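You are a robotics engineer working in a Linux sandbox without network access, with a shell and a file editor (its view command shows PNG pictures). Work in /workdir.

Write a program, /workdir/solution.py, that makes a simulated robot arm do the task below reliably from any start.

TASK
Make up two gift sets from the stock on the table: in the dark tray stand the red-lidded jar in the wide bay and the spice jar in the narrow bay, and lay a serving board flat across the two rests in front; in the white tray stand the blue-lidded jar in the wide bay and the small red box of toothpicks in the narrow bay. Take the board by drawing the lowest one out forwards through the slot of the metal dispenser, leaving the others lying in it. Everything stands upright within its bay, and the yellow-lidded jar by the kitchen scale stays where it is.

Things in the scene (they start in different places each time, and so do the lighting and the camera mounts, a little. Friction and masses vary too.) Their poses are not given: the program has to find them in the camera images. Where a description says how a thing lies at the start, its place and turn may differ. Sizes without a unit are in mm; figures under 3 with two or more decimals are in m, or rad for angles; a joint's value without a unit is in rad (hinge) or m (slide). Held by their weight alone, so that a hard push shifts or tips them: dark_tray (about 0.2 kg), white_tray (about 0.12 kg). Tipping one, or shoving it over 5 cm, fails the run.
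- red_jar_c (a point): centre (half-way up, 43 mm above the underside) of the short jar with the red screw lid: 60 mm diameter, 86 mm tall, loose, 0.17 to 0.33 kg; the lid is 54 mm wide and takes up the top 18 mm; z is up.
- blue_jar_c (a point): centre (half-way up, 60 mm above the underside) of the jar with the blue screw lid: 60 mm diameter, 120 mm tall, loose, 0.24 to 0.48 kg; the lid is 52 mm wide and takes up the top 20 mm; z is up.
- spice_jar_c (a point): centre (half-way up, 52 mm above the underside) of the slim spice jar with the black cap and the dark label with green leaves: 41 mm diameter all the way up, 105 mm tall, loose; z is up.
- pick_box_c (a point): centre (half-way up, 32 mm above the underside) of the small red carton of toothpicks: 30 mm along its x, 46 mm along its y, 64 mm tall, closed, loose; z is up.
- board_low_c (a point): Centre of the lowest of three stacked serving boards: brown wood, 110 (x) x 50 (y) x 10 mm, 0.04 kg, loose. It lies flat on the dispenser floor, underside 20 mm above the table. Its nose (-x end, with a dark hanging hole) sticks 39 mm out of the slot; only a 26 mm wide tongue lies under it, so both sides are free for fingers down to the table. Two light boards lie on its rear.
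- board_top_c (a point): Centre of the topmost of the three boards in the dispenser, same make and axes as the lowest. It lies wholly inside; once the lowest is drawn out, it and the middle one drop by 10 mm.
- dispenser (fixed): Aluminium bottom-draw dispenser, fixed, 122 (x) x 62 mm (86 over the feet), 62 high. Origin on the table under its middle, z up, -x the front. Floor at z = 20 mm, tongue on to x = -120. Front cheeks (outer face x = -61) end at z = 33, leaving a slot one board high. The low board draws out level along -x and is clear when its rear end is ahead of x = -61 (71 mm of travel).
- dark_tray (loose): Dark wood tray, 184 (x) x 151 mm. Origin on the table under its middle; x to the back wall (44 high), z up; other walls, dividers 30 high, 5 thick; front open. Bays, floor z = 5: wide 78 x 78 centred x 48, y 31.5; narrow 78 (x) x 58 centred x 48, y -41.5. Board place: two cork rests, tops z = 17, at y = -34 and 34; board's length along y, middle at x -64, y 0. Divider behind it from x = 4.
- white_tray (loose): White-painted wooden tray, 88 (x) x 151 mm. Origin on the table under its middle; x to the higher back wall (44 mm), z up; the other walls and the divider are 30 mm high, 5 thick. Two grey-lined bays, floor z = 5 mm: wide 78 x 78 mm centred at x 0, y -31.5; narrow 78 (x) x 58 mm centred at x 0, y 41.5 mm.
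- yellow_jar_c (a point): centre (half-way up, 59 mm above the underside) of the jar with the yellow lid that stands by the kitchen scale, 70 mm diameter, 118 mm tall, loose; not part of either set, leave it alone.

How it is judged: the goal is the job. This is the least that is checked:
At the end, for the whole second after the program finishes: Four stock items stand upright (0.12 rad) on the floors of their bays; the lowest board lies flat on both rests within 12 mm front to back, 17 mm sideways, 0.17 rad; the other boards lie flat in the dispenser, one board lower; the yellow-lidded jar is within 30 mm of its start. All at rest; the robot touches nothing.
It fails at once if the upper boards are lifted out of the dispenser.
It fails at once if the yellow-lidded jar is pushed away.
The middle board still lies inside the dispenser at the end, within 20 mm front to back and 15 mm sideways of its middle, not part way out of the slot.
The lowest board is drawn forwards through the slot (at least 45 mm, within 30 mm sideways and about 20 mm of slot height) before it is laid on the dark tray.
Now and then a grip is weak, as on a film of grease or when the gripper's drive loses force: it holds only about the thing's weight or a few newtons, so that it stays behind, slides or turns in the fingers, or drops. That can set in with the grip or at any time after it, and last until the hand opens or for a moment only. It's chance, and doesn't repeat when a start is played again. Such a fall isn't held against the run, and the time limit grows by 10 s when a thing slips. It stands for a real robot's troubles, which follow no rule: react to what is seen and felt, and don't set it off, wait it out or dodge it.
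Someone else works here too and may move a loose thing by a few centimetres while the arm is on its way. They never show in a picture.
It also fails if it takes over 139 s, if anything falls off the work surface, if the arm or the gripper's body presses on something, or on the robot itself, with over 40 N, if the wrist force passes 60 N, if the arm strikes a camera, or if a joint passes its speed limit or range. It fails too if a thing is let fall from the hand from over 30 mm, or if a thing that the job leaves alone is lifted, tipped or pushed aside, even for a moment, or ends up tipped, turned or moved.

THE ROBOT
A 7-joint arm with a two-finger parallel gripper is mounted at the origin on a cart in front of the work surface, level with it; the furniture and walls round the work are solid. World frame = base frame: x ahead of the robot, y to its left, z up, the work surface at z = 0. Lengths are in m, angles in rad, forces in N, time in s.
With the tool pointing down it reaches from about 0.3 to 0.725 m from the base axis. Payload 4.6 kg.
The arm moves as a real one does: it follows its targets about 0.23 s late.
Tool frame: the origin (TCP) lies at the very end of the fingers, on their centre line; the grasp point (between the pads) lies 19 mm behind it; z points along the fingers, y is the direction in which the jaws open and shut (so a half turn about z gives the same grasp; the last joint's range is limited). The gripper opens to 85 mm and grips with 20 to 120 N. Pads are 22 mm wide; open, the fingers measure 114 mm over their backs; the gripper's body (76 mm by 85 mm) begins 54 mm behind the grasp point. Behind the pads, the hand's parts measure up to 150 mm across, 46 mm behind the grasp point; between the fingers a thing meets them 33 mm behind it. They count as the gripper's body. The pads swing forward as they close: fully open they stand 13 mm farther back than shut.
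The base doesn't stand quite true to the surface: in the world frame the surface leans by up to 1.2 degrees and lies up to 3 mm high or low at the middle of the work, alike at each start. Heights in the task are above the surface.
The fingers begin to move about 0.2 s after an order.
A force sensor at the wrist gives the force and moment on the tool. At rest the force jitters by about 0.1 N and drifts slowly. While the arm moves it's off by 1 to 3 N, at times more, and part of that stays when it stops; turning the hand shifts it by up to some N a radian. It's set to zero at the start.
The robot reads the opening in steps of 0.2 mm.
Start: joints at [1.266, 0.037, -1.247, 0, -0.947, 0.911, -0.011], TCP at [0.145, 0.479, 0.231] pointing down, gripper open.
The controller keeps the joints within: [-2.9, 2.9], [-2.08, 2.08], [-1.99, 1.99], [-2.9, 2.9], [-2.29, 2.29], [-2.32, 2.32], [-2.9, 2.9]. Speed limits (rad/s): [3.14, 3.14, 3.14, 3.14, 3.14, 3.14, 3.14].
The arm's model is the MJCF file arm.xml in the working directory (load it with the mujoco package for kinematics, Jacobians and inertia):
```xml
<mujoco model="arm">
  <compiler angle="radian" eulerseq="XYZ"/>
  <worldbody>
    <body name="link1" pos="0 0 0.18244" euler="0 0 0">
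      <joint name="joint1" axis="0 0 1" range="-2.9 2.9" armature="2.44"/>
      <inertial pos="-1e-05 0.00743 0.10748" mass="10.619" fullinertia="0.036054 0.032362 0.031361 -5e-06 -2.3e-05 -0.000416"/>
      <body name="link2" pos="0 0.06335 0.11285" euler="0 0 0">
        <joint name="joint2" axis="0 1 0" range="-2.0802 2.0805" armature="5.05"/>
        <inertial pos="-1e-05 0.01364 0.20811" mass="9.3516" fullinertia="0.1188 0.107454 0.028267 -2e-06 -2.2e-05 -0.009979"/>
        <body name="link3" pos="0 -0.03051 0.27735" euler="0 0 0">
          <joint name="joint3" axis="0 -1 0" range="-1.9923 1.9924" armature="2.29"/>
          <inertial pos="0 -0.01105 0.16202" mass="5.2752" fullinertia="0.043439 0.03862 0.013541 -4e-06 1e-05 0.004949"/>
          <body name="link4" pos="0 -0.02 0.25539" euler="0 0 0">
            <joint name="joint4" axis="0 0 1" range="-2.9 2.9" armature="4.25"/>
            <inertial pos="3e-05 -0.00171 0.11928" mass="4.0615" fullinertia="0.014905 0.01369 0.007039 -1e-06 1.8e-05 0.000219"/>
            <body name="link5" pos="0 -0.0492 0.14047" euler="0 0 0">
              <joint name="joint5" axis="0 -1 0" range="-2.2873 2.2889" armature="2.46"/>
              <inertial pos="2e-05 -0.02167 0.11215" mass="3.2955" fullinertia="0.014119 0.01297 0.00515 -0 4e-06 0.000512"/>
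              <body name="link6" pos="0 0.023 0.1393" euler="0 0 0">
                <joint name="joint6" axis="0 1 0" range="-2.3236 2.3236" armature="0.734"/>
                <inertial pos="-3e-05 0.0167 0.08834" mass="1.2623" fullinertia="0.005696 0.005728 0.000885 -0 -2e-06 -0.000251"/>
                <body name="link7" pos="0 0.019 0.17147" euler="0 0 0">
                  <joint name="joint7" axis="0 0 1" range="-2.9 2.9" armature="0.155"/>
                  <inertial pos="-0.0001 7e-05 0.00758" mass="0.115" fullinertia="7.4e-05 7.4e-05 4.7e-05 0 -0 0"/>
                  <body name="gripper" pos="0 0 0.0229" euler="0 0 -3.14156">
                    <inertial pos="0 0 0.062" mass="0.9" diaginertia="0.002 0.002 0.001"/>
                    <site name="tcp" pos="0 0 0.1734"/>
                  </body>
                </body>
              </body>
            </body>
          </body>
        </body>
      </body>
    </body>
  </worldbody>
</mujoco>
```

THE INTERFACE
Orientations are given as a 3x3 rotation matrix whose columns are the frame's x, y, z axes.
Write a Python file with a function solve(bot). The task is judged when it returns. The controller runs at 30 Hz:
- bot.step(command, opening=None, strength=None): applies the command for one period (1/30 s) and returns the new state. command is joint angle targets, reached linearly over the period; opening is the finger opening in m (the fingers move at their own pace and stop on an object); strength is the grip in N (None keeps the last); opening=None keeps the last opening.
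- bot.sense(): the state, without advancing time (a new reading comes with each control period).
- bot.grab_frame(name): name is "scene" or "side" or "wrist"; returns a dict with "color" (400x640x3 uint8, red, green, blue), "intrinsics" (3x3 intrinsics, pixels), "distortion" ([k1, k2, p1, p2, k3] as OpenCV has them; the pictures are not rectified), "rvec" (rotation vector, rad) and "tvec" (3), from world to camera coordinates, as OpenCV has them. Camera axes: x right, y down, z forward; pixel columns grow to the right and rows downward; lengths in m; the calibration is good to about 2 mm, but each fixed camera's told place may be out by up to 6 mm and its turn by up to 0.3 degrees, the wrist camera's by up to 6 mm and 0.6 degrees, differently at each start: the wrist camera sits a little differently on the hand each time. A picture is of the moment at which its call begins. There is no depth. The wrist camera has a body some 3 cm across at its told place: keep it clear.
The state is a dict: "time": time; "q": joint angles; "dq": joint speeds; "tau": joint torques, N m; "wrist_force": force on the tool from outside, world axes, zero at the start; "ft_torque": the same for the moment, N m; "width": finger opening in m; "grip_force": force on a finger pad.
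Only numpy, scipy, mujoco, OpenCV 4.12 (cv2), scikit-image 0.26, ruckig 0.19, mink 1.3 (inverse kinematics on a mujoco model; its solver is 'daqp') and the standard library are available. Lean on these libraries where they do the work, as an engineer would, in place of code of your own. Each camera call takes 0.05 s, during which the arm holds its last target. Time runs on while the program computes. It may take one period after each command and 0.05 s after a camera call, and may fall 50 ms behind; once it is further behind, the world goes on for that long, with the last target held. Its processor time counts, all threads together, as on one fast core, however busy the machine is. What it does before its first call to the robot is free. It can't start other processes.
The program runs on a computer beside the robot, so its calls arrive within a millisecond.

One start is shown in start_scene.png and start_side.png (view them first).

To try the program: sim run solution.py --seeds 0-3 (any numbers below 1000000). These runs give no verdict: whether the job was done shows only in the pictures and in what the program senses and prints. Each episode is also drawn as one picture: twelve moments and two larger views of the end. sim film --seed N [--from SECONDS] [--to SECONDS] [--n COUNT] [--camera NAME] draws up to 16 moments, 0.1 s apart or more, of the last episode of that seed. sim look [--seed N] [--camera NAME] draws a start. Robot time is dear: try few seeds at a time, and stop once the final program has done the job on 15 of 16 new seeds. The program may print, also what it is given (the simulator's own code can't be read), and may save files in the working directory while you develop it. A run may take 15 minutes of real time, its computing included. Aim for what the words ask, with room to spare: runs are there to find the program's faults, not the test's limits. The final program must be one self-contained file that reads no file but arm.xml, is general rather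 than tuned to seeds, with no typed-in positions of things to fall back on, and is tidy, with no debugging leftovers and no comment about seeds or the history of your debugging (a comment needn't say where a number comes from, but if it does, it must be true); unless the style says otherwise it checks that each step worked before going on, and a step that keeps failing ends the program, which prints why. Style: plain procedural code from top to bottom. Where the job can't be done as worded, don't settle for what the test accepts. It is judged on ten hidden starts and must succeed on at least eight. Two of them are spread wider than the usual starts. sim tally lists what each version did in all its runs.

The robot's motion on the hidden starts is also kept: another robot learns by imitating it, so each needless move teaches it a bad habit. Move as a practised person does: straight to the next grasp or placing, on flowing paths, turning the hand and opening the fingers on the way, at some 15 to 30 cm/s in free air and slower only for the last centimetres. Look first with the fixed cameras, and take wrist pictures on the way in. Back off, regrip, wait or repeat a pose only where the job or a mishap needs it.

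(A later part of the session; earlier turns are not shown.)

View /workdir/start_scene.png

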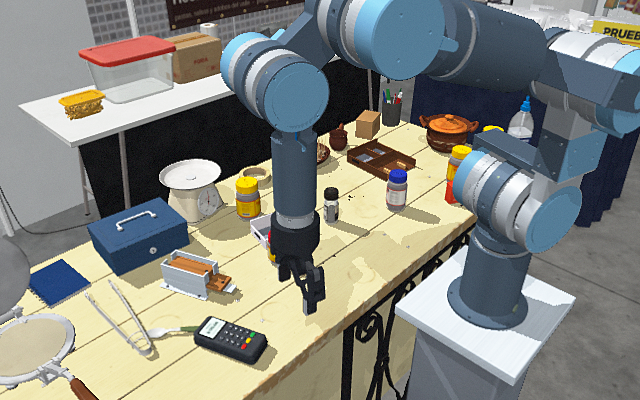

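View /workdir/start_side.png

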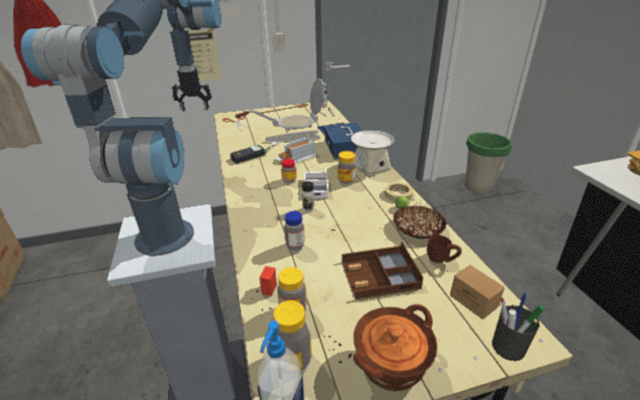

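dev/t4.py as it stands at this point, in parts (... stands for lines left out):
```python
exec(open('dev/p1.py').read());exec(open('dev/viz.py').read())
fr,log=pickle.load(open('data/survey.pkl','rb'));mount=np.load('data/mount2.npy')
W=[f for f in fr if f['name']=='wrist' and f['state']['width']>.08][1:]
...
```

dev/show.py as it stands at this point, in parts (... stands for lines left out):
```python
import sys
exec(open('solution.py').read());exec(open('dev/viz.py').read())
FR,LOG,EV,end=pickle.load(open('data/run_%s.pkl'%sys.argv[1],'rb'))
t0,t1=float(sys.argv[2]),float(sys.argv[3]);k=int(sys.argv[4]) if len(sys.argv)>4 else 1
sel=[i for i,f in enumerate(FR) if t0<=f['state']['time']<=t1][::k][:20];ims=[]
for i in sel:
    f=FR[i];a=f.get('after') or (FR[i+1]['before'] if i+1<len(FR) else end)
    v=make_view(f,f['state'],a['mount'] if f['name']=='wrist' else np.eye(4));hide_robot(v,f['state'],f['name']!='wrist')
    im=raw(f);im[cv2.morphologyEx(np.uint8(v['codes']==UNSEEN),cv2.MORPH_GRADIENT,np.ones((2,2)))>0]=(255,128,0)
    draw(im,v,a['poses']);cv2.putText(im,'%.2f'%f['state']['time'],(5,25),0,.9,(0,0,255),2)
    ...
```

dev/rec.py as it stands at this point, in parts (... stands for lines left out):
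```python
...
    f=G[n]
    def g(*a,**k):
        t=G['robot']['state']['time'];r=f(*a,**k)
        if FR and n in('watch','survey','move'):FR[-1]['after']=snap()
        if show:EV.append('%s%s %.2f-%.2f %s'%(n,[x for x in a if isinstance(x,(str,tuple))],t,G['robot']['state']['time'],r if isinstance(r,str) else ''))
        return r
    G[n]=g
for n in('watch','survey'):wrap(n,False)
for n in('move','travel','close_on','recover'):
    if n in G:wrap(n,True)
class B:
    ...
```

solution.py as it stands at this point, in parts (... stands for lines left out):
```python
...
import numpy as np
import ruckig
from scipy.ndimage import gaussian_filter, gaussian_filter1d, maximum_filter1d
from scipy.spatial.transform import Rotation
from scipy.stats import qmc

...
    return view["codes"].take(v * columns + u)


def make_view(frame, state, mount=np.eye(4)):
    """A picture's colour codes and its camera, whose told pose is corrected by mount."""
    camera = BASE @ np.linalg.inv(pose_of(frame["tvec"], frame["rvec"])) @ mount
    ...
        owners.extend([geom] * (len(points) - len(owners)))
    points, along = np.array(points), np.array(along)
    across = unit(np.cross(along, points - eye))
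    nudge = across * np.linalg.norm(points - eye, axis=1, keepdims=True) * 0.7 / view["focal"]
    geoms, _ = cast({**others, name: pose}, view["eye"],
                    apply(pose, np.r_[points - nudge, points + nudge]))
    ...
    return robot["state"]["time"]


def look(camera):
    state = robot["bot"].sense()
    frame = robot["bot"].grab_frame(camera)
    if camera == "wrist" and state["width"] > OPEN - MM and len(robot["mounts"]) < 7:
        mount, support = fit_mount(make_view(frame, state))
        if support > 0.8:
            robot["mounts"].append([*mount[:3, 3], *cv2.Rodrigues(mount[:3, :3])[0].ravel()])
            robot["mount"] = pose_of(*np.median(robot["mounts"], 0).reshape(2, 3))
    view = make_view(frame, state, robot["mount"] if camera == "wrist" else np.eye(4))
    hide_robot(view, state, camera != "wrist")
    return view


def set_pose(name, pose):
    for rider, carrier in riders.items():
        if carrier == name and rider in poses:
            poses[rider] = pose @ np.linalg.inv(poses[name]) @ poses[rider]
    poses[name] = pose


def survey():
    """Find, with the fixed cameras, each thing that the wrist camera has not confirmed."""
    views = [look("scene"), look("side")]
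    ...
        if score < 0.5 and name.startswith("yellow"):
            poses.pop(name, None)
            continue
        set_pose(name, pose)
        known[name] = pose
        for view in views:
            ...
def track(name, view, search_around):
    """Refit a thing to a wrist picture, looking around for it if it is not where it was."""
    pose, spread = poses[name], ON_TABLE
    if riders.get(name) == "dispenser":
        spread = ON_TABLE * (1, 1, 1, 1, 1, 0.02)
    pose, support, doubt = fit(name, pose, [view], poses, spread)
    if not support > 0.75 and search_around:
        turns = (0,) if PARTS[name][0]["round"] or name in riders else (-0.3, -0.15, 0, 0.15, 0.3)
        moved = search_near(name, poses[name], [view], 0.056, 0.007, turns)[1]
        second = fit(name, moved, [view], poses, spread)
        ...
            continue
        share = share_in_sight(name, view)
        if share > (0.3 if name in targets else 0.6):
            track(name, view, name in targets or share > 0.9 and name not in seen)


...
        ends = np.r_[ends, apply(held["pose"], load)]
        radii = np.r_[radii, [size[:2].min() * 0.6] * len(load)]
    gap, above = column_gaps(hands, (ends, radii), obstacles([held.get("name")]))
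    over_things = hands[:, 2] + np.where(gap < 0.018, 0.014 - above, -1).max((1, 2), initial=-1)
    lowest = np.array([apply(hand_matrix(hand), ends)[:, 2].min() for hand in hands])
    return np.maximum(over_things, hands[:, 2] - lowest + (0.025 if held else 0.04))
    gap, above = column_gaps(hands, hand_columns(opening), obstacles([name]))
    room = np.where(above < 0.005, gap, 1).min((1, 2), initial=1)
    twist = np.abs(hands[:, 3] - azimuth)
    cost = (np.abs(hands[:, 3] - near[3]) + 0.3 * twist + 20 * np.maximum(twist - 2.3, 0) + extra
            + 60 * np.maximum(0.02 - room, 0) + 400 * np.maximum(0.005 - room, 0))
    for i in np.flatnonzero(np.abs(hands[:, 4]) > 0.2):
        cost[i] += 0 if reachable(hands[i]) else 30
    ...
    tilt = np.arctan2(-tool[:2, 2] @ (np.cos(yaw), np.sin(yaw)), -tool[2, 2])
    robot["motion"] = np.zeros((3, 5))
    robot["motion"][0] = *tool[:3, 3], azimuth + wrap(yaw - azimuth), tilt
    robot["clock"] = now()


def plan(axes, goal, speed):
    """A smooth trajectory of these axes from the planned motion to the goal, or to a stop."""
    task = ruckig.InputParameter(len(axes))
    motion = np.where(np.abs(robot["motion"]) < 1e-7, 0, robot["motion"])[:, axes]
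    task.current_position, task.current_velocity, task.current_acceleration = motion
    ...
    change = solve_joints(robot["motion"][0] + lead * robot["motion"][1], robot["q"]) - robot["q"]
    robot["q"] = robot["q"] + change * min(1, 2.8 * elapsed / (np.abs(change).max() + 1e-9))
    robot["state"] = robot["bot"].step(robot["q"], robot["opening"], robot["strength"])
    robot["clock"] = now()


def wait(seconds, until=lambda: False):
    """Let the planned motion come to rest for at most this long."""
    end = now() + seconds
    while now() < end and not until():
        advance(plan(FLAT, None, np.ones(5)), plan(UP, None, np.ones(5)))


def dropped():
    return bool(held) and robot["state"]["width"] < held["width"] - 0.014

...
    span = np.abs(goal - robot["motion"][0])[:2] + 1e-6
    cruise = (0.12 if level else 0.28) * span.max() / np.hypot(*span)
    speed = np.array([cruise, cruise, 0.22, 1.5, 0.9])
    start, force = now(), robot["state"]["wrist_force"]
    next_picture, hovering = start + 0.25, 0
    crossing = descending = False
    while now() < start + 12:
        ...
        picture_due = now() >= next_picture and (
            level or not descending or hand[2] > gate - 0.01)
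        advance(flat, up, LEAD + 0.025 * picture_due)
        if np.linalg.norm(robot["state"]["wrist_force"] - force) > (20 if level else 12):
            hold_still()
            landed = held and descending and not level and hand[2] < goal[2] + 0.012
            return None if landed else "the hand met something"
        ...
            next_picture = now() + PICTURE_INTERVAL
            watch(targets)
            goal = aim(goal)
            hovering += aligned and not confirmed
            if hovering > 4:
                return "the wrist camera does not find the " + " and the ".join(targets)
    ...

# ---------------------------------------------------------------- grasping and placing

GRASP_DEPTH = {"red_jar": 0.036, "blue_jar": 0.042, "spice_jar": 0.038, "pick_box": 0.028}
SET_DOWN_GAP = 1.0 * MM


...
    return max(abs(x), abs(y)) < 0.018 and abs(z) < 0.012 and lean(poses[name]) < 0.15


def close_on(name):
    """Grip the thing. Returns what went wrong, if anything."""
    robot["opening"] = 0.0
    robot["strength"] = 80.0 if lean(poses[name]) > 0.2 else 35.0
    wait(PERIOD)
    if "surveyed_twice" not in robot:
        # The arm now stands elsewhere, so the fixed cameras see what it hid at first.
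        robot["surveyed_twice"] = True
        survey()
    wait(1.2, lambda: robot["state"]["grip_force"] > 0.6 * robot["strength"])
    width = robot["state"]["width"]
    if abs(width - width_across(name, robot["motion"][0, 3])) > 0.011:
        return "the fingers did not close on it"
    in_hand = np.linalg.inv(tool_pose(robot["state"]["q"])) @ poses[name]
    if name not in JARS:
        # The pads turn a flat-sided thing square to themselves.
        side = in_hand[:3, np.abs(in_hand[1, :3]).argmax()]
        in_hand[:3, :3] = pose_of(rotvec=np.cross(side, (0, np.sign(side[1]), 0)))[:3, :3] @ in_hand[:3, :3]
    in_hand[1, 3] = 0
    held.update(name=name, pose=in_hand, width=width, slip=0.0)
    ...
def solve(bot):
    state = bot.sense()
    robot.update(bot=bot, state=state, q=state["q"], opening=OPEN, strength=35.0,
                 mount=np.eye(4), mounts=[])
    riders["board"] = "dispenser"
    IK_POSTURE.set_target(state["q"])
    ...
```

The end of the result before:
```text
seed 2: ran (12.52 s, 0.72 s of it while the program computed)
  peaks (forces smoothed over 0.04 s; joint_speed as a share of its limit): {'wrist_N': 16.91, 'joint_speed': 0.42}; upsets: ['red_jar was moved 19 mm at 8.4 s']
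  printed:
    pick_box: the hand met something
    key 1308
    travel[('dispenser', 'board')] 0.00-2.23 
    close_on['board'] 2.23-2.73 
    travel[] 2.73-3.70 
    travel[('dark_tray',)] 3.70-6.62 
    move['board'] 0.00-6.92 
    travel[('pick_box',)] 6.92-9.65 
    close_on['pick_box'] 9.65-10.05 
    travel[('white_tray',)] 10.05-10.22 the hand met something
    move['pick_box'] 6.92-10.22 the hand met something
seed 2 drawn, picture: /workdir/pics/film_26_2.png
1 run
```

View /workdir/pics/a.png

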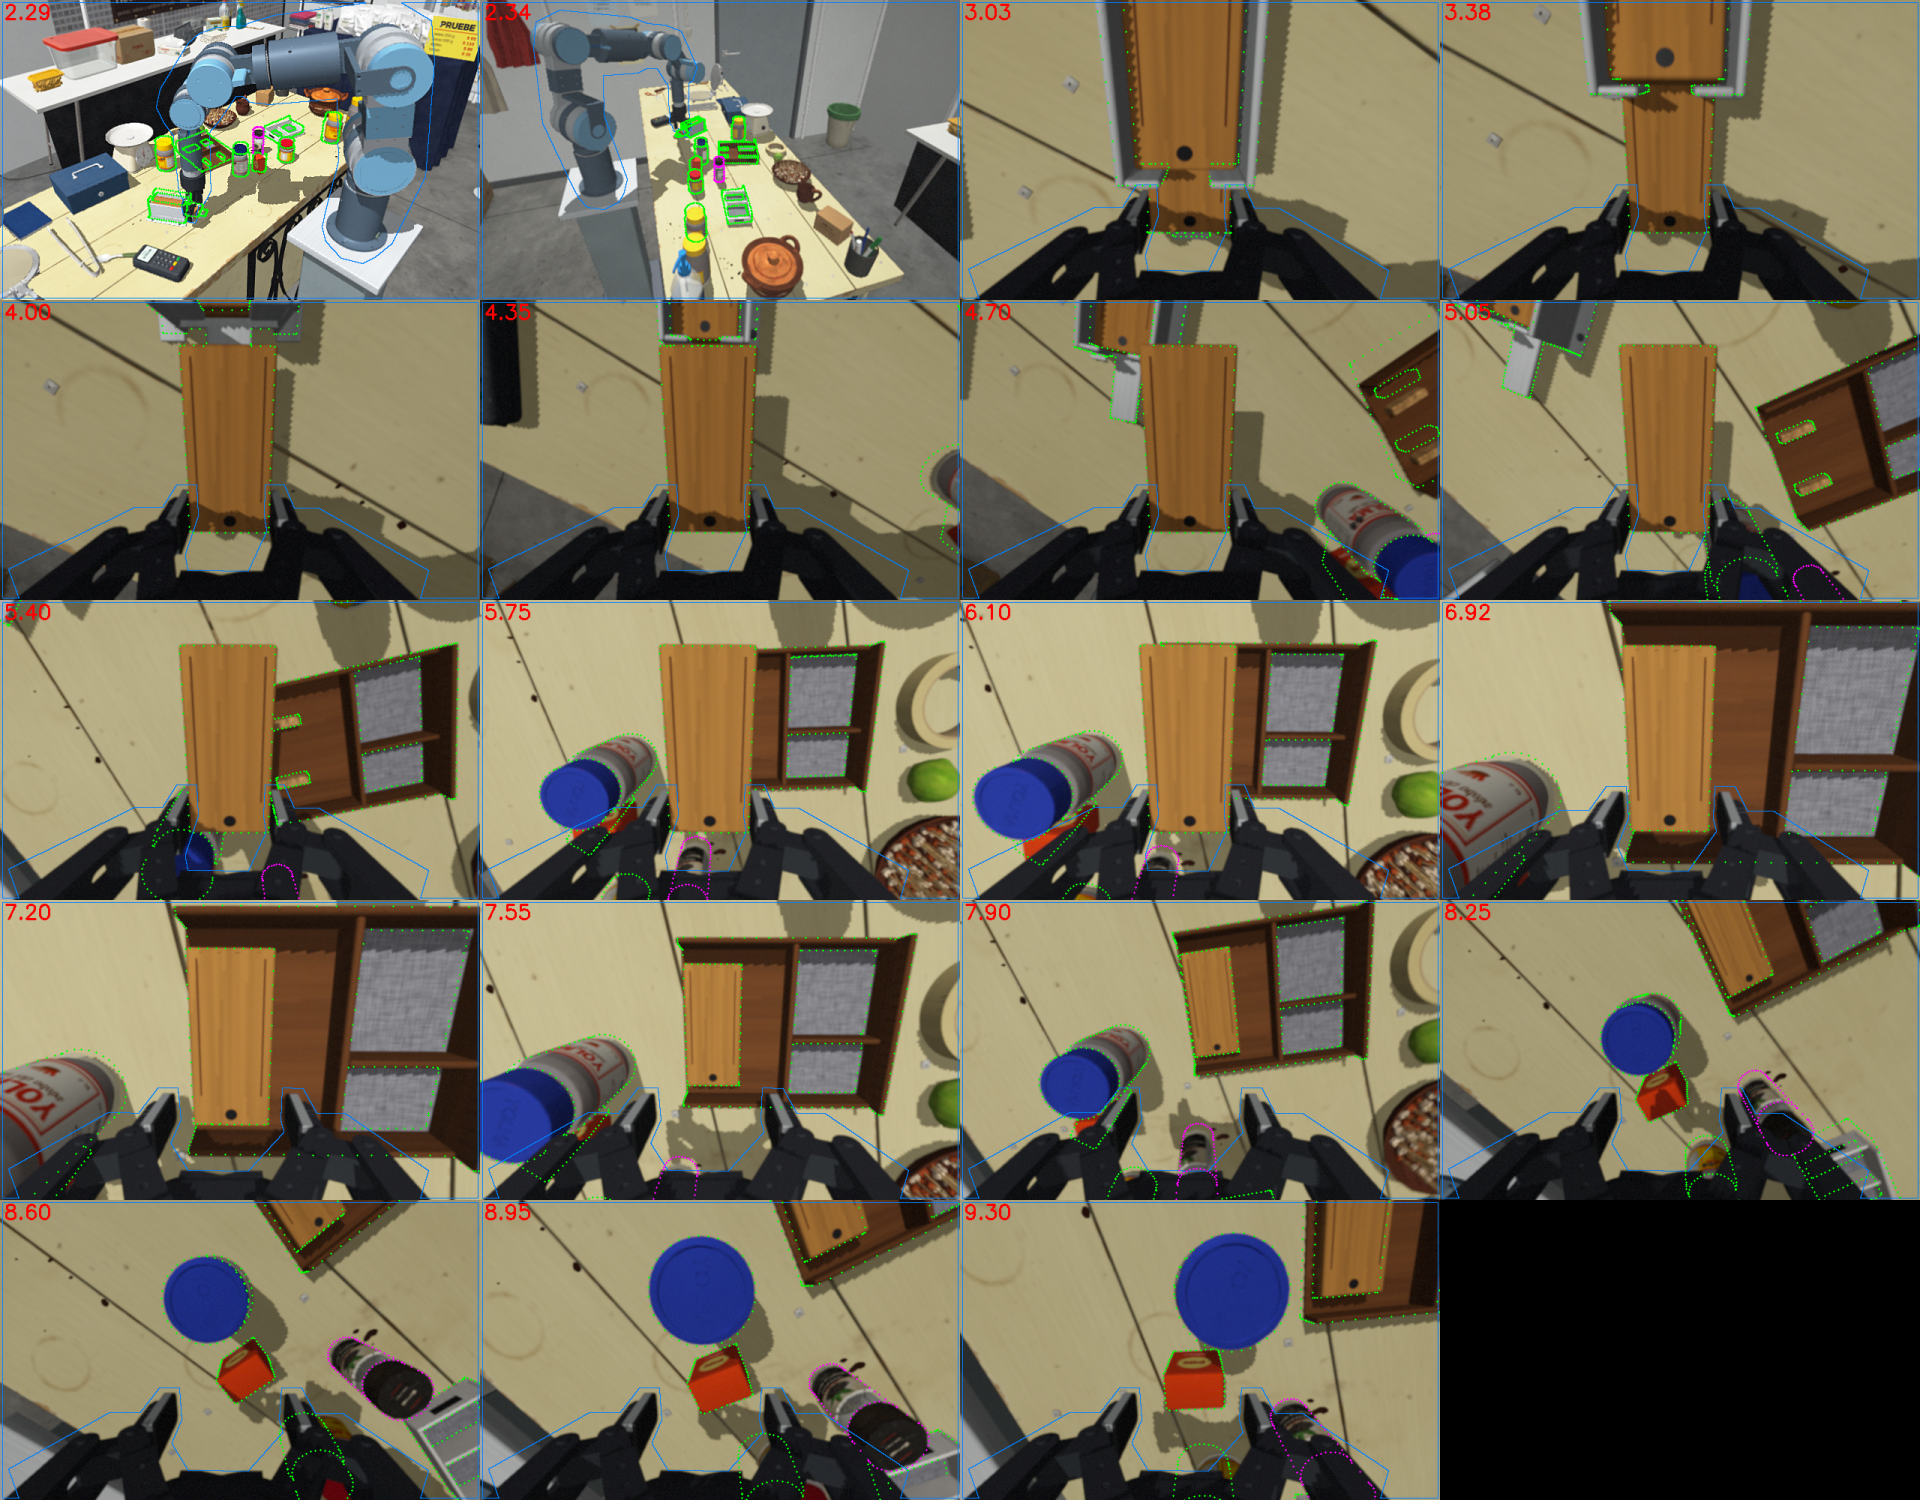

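```bash
cd /workdir; cat > dev/plot.py <<'E'
import sys
exec(open('solution.py').read());exec(open('dev/viz.py').read())
FR,LOG,EV,end=pickle.load(open('data/run_%s.pkl'%sys.argv[1],'rb'))
t0,t1=float(sys.argv[2]),float(sys.argv[3]);L=[l for l in LOG if t0<=l[2]['time']<=t1]
t=np.array([l[2]['time'] for l in L]);T=np.array([tool_pose(l[2]['q']) for l in L]);P=T[:,:3,3]
V=np.array([(tool_pose(l[2]['q']+1e-4*l[2]['dq'])[:3,3]-p)/1e-4 for l,p in zip(L,P)])
yaw=np.unwrap([heading(x[:,0]) for x in T]);F=np.array([l[2]['wrist_force'] for l in L])
def panel(ys,lo,hi,name):
    im=np.full((210,1800,3),255,'u1')
    for s in range(int(t[0]),int(t[-1])+1):
        x=int((s-t[0])/(t[-1]-t[0])*1800);cv2.line(im,(x,0),(x,210),(220,220,220));cv2.putText(im,str(s),(x,205),0,.4,(0,0,0))
    y0=int(200-(0-lo)/(hi-lo)*200);cv2.line(im,(0,y0),(1800,y0),(200,200,200))
    for y,c in zip(ys,((0,0,255),(0,160,0),(255,0,0),(0,0,0))):
        cv2.polylines(im,[np.int32(np.c_[(t-t[0])/(t[-1]-t[0])*1800,200-(y-lo)/(hi-lo)*200])],False,c,1,cv2.LINE_AA)
    cv2.putText(im,f'{name} [{lo},{hi}]',(5,15),0,.5,(0,0,0));return im
cv2.imwrite('pics/p.png',np.vstack([panel([P[:,2],np.array([l[2]['width'] for l in L])],0,.26,'z,width'),panel([np.hypot(V[:,0],V[:,1]),V[:,2],np.linalg.norm(V,axis=1)*np.nan_to_num(0)],-.3,.35,'vxy,vz'),panel([yaw],-3,3,'yaw'),panel([*F.T,np.array([l[2]['grip_force'] for l in L])/2],-20,25,'F, grip/2')]))
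E
python dev/plot.py 1308 0 12
```

View /workdir/pics/p.png

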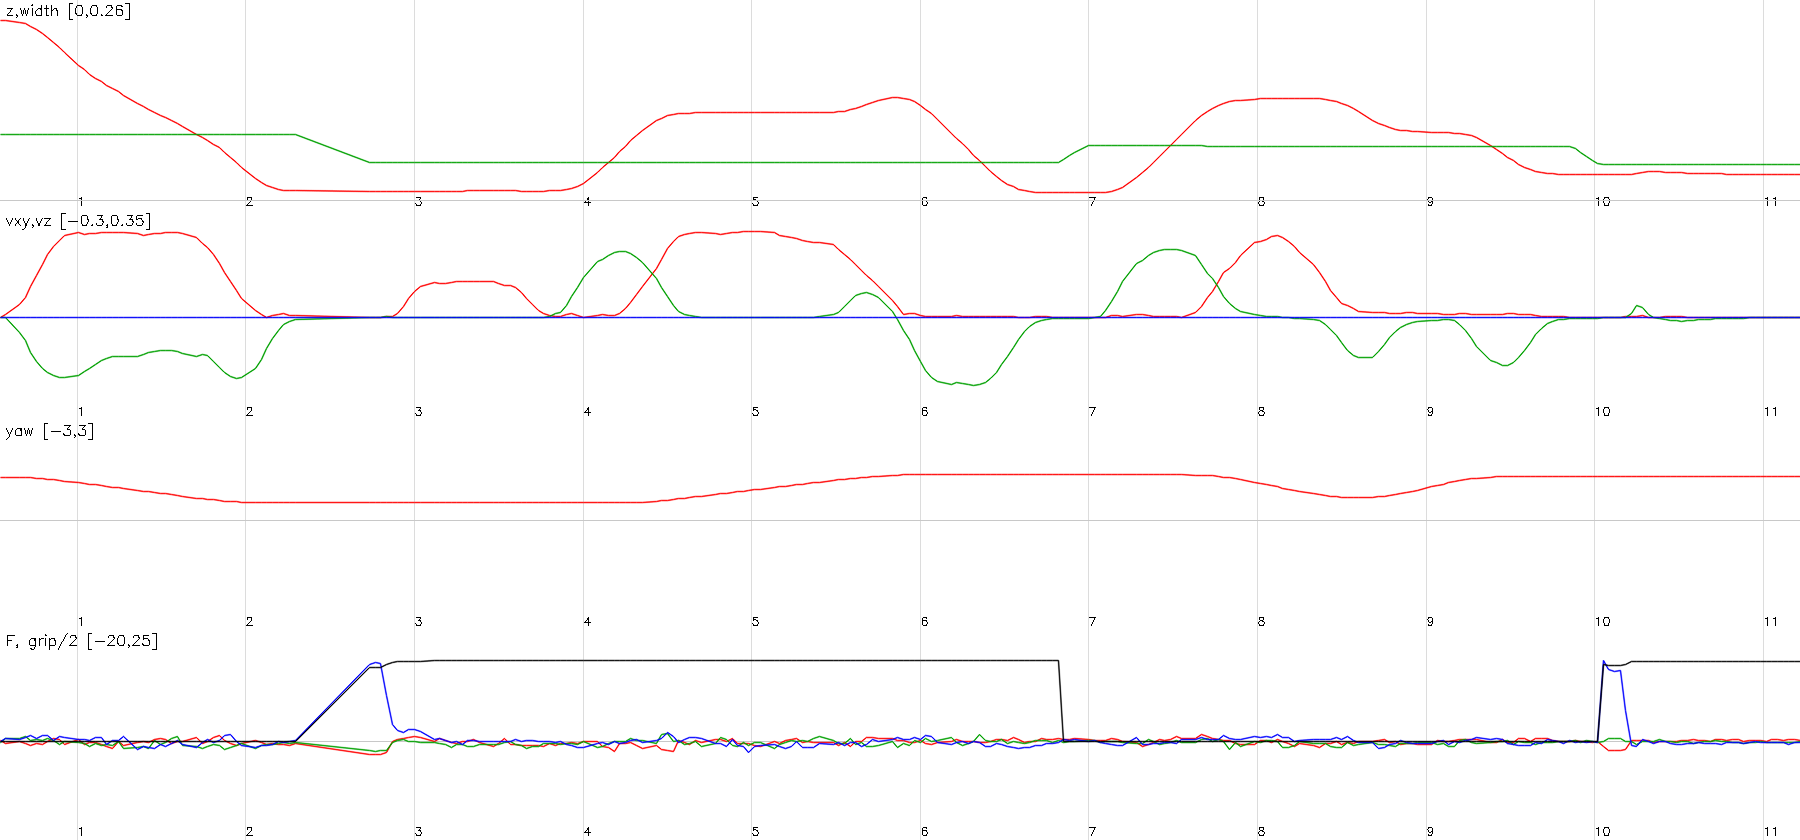

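```bash
cd /workdir; python - <<'E'
s=open('solution.py').read()
def sub(a,b,new):
    global s
    i=s.index(a);j=s.index(b,i) if b else len(s);s=s[:i]+new+s[j:]
def rep(a,b):
    global s
    assert a in s,a
    s=s.replace(a,b)
sub("def make_view","def hide(",'''def make_view(frame, state):
    lens = frame["intrinsics"]
    colours = read_colours(cv2.undistort(frame["color"], lens, frame["distortion"]))
    codes = colour_codes(colours)
    codes[:3] = codes[-3:] = codes[:, :3] = codes[:, -3:] = UNSEEN
    view = dict(colours=colours, codes=codes, lens=lens, tool=tool_pose(state["q"]))
    set_camera(view, BASE @ np.linalg.inv(pose_of(frame["tvec"], frame["rvec"])))
    return view


def set_camera(view, camera):
    view.update(camera=camera, eye=camera[:3, 3],
                projection=view["lens"] @ np.linalg.inv(camera)[:3])


''')
rep('view["focal"]','view["lens"][0, 0]')
sub("def look(","def set_pose",'''def look(camera):
    """A picture with the robot blanked out. The first wrist pictures also calibrate its mount."""
    state = robot["bot"].sense()
    view = make_view(robot["bot"].grab_frame(camera), state)
    if camera == "wrist":
        if state["width"] > OPEN - MM and len(robot["mounts"]) < 7:
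            mount, support = fit_mount(view)
            if support > 0.8:
                robot["mounts"].append([*mount[:3, 3], *cv2.Rodrigues(mount[:3, :3])[0].ravel()])
                robot["mount"] = pose_of(*np.median(robot["mounts"], 0).reshape(2, 3))
        set_camera(view, view["camera"] @ robot["mount"])
    hide_robot(view, state, camera != "wrist")
    return view


''')
sub("def survey","    known = ",'''def survey(wrist_views=()):
    """Find, with the fixed cameras, each thing that the wrist camera has not confirmed."""
    views = [look("scene"), look("side")]
    for view, first in zip(views, robot.setdefault("first_views", views)):
        view["codes"] = np.where(view["codes"] == UNSEEN, first["codes"], view["codes"])
    views = [dict(view, codes=view["codes"].copy()) for view in (*views, *wrist_views)]
''')
rep("track(name, view, name in targets or share > 0.9 and name not in seen)","track(name, view, name in targets or share > 0.8)")
rep("over_things = hands[:, 2] + np.where(gap < 0.018, 0.014 - above, -1).max((1, 2), initial=-1)","""climb = 0.014 - above - 4 * np.maximum(gap - 0.012, 0)
    over_things = hands[:, 2] + climb.max((1, 2), initial=-1)""")
rep('''    cost = (np.abs(hands[:, 3] - near[3]) + 0.3 * twist + 20 * np.maximum(twist - 2.3, 0) + extra
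''','''    turn = np.abs(hands[:, 3] - robot["motion"][0, 3]) + 0.7 * np.abs(hands[:, 3] - near[3])
    cost = (turn / 1.7 + 0.3 * twist + 20 * np.maximum(twist - 2.3, 0) + extra
''')
rep('''    start, force = now(), robot["state"]["wrist_force"]
''','''    start = now()
    force_limit = max(20 if level else 12, push() + 8)
''')
rep('''        if np.linalg.norm(robot["state"]["wrist_force"] - force) > (20 if level else 12):
''','''        force_limit = min(force_limit, max(20 if level else 12, push() + 8))
        if push() > force_limit:
''')
rep('''def dropped():''','''def push():
    return np.linalg.norm(robot["state"]["wrist_force"] - robot["free_force"])


def dropped():''')
rep('''    robot["clock"] = now()


def wait''','''    robot["clock"] = now()
    if push() < 6:
        robot["free_force"] += 0.02 * (robot["state"]["wrist_force"] - robot["free_force"])


def wait''')
rep('''            hovering += aligned''','''            if held and held["slip"] > 0.008 and (level or not descending):
                return "it slides in the fingers"
            hovering += aligned''')
rep('"red_jar": 0.036, "blue_jar": 0.042','"red_jar": 0.038, "blue_jar": 0.04')
sub("def close_on","    in_hand = ",'''def close_on(name):
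    """Grip the thing. Returns what went wrong, if anything."""
    robot.update(opening=0.0, strength=GRIP)
    ordered = now()
    wait(PERIOD)
    if "surveyed_twice" not in robot:
        # The arm now stands elsewhere, so the fixed cameras see what it hid at first.
        robot["surveyed_twice"] = True
        survey()
    wait(ordered + 0.8 - now(), lambda: robot["state"]["grip_force"] > 0.6 * GRIP)
    width = robot["state"]["width"]
    if abs(width - width_across(name, robot["motion"][0, 3])) > 0.011:
        return "the fingers did not close on it"
    if robot["state"]["grip_force"] < 0.4 * GRIP:
        return "the grip is weak"
    if lean(poses[name]) > 0.2:
        robot["strength"] = 2 * GRIP
''')
rep("SET_DOWN_GAP =","GRIP = 35.0\nSET_DOWN_GAP =")
sub("def move(",None,'''def pick(name):
    """Take hold of a thing and get it free. Returns what went wrong, if anything."""
    from_slot = name == "board" and in_slot()
    targets = ("dispenser", name) if from_slot else (name,)
    return (travel(lambda near: best_grasp(name, near)[0], targets, grasp_opening(name))
            or close_on(name) or (draw_board() if from_slot else None))


def place(name):
    """Carry the held thing to its place and leave it there. Returns what went wrong, if anything."""
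    tray = PLACES[name][0]
    trouble = travel(lambda near: best_setting(place_of(name), near), (tray,))
    if trouble:
        return trouble
    let_go()
    pose, support, _ = fit(name, poses[name], [look("wrist")], poses, ANY_WAY)
    if not support > 0.4:
        return "it is not seen in its place"
    poses[name] = pose
    if not is_in_place(name):
        return "it does not stand in its place"
    riders[name] = tray
    return None


def next_thing():
    """The board first; then the item that starts the shortest round and is easy to get at."""
    left = [name for name in PLACES if riders.get(name) not in TRAYS]
    if not left or "board" in left:
        return left[0] if left else None
    hand = robot["motion"][0]
    carry = {name: np.linspace(poses[name][:2, 3], place_of(name)[:2, 3], 20) for name in left}
    effort = {name: 0.15 * best_grasp(name, hand)[1] for name in left}
    before = {}
    for first, later in itertools.permutations(left, 2):
        in_the_way = np.linalg.norm(carry[first] - carry[later][0], axis=1).min() < 0.075
        cramps = PLACES[first][0] == PLACES[later][0] and SIZE[first][2] > SIZE[later][2]
        before[first, later] = 2 * SIZE[later][2] * in_the_way + 0.08 * cramps

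    def cost(order):
        stops = [hand[:2]] + [stop for name in order for stop in carry[name][[0, -1]]]
        return (np.linalg.norm(np.diff(stops, axis=0), axis=1).sum() + effort[order[0]]
                + sum(before[pair] for pair in itertools.combinations(order, 2)))

    return min(itertools.permutations(left), key=cost)[0]


# ---------------------------------------------------------------- mishaps

def put_down():
    """Stand a slipping thing on the nearest free spot of the table, to take it afresh."""
    name = held["name"]
    middle = apply(poses[name], np.array([0, 0, SIZE[name][2] / 2]))
    if underside(name, poses[name]) > 0.004 and not (name == "board" and in_slot()):
        span = np.arange(-0.15, 0.151, 0.015)
        spots = middle[:2] + grid(span, span)
        room = KDTree(obstacles([name])[:, :2]).query(spots)[0] - SIZE[name][:2].max() / 2
        radius = np.linalg.norm(spots, axis=1)
        usable = (room > 0.025) & (radius > 0.33) & (radius < 0.68) & (spots[:, 0] > 0.28)
        spot = spots[(np.linalg.norm(spots - middle[:2], axis=1) + 1.0 * ~usable).argmin()]
        height = 0.006 if name == "board" else 0.0  # the fingertips reach below the board
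        held["slip"] = -np.inf
        travel(lambda near: best_setting(flat_pose(*spot, height), near, any_yaw=True))
    wait(0.3, lambda: np.abs(robot["motion"][1]).max() < 1e-3)
    let_go()


def settle(name, pose):
    """The pose made level and put on its support, if it is nearly so."""
    supports = np.array([0, 0.005, 0.017, 0.02] if name == "board" else [0, 0.005])
    height = supports[np.abs(supports - pose[2, 3]).argmin()]
    if lean(pose) < 0.1 and abs(height - pose[2, 3]) < 0.006:
        return flat_pose(*pose[:2, 3], height, heading(pose[:, 0]))
    return pose


def still_there(name, views):
    """Whether the pictures bear out where the thing is believed to be."""
    return colour_scores(name, poses[name], np.zeros((1, 3)), views)[0] > 0.6 * len(views)


def relocate(name):
    """Find a thing again wherever it has got to, once it has come to rest."""
    others = {other: pose for other, pose in poses.items() if other != name}
    for _ in range(4):
        views = [look(camera) for camera in ("wrist", "scene", "side")]
        for other, view in itertools.product(others, views):
            explain(other, others[other], view)
        pose = find_fallen(name, views, others, poses[name][:2, 3])[1]
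        wait(PERIOD)
        view = look("wrist")
        poses[name] = settle(name, pose)
        again, support, _ = fit(name, pose, [view], others, ANY_WAY)
        if share_in_sight(name, view) < 0.5:
            return
        if support > 0.5 and np.linalg.norm(again[:3, 3] - pose[:3, 3]) < 0.01:
            poses[name] = settle(name, again)
            return


def recover(name):
    """Get into a state from which the thing can be tried again."""
    if held and held["slip"] > 0.008 and not dropped():
        put_down()
    elif dropped():
        held.clear()
    if held:
        rise(robot["motion"][0, 2] + 0.04)
        seen.pop(PLACES[name][0], None)
        survey([look("wrist")])
        return
    robot["opening"] = min(max(robot["state"]["width"] + 0.02, 0.05), OPEN)
    wait(0.45)
    pose, support, _ = fit(name, poses[name], [look("wrist")], poses, ANY_WAY)
    pose = settle(name, pose)
    if support > 0.7 and lean(pose) == 0:
        poses[name] = pose
    else:
        rise(0.17)
        if name in seen and ("dispenser" in seen or name != "board"):
            relocate(name)
        else:
            survey([look("wrist")])
    if name == "board":
        x, y, z = apply(np.linalg.inv(poses["dispenser"]), poses[name][:3, 3])
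        riders.pop(name, None)
        if -0.12 < x < 0 and abs(y) < 0.012 and abs(z - 0.02) < 0.01:
            poses[name] = poses["dispenser"] @ flat_pose(x, y, 0.02)
            riders[name] = "dispenser"
    if is_in_place(name):
        riders[name] = PLACES[name][0]


# ---------------------------------------------------------------- the job

ATTEMPTS = 5


def solve(bot):
    state = bot.sense()
    robot.update(bot=bot, state=state, q=state["q"], opening=OPEN, strength=GRIP,
                 free_force=np.zeros(3), mount=np.eye(4), mounts=[])
    riders["board"] = "dispenser"
    IK_POSTURE.set_target(state["q"])
    hold_still()
    survey()
    failures = dict.fromkeys(PLACES, 0)
    while name := held.get("name") or next_thing():
        trouble = (None if held else pick(name)) or place(name)
        if trouble:
            print(f"{now():.1f} s, {name}: {trouble}")
            failures[name] += 1
            if failures[name] == ATTEMPTS:
                print(f"Stopping: {ATTEMPTS} attempts at the {name} have failed.")
                wait(0.5)
                return
            recover(name)
    rise(robot["motion"][0, 2] + 0.07)
    print(f"Both gift sets are made up after {now():.1f} s.")
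''')
rep("from scipy.spatial.transform","from scipy.spatial import KDTree\nfrom scipy.spatial.transform")
rep('''    if riders.get(name) == "dispenser":
        spread = ON_TABLE * (1, 1, 1, 1, 1, 0.02)
''','''    if riders.get(name) == "dispenser":
        spread = ON_TABLE * (1, 1, 1, 1, 1, 0.02)
    elif name in robot["fallen"]:
        spread = ANY_WAY
''')
rep('''        set_pose(name, pose)
        seen[name] =''','''        set_pose(name, settle(name, pose) if name in robot["fallen"] else pose)
        seen[name] =''')
rep("mounts=[])","mounts=[], fallen=set())")
rep('''    others = {other: pose for other, pose in poses.items() if other != name}
    for _ in''','''    others = {other: pose for other, pose in poses.items() if other != name}
    robot["fallen"].add(name)
    for _ in''')
open('solution.py','w').write(s)
s=open('dev/show.py').read()
s=s.replace("v=make_view(f,f['state'],a['mount'] if f['name']=='wrist' else np.eye(4));","v=make_view(f,f['state']);set_camera(v,v['camera']@(a['mount'] if f['name']=='wrist' else np.eye(4)));")
open('dev/show.py','w').write(s)
s=open('dev/rec.py').read().replace("('watch','survey','move')","('watch','survey','place','recover')").replace("('move','travel','close_on','recover')","('place','travel','close_on','recover','relocate')")
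open('dev/rec.py','w').write(s)
E
sim run dev/rec.py --seeds 2;  python dev/show.py 1308 7 40 3; python dev/plot.py 1308 0 50
```

View /workdir/pics/a.png

View /workdir/pics/p.png

```text
seed 2: ran (21.67 s, 1.34 s of it while the program computed)
  peaks (forces smoothed over 0.04 s; joint_speed as a share of its limit): {'wrist_N': 16.11, 'joint_speed': 0.35}
  printed:
    2.9 s, board: it slides in the fingers
    7.1 s, board: the wrist camera does not find the board
    11.4 s, board: the wrist camera does not find the board
    15.8 s, board: the wrist camera does not find the board
    19.8 s, board: the wrist camera does not find the board
    Stopping: 5 attempts at the board have failed.
    key 1308
    travel[('dispenser', 'board')] 0.00-2.14 
    close_on['board'] 2.14-2.62 
    travel[] 2.62-2.92 it slides in the fingers
    relocate['board'] 5.08-5.42 
    recover['board'] 2.92-5.42 
    travel[('board',)] 5.42-7.11 the wrist camera does not find the board
    relocate['board'] 9.01-9.36 
    recover['board'] 7.11-9.36 
    travel[('board',)] 9.36-11.39 the wrist camera does not find the board
    relocate['board'] 13.39-13.75 
    recover['board'] 11.39-13.75 
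    travel[('board',)] 13.75-15.78 the wrist camera does not find the board
    relocate['board'] 17.78-18.12 
    recover['board'] 15.78-18.12 
    travel[('board',)] 18.12-19.81 the wrist camera does not find the board
seed 2 drawn, picture: /workdir/pics/film_27_2.png
1 run
```

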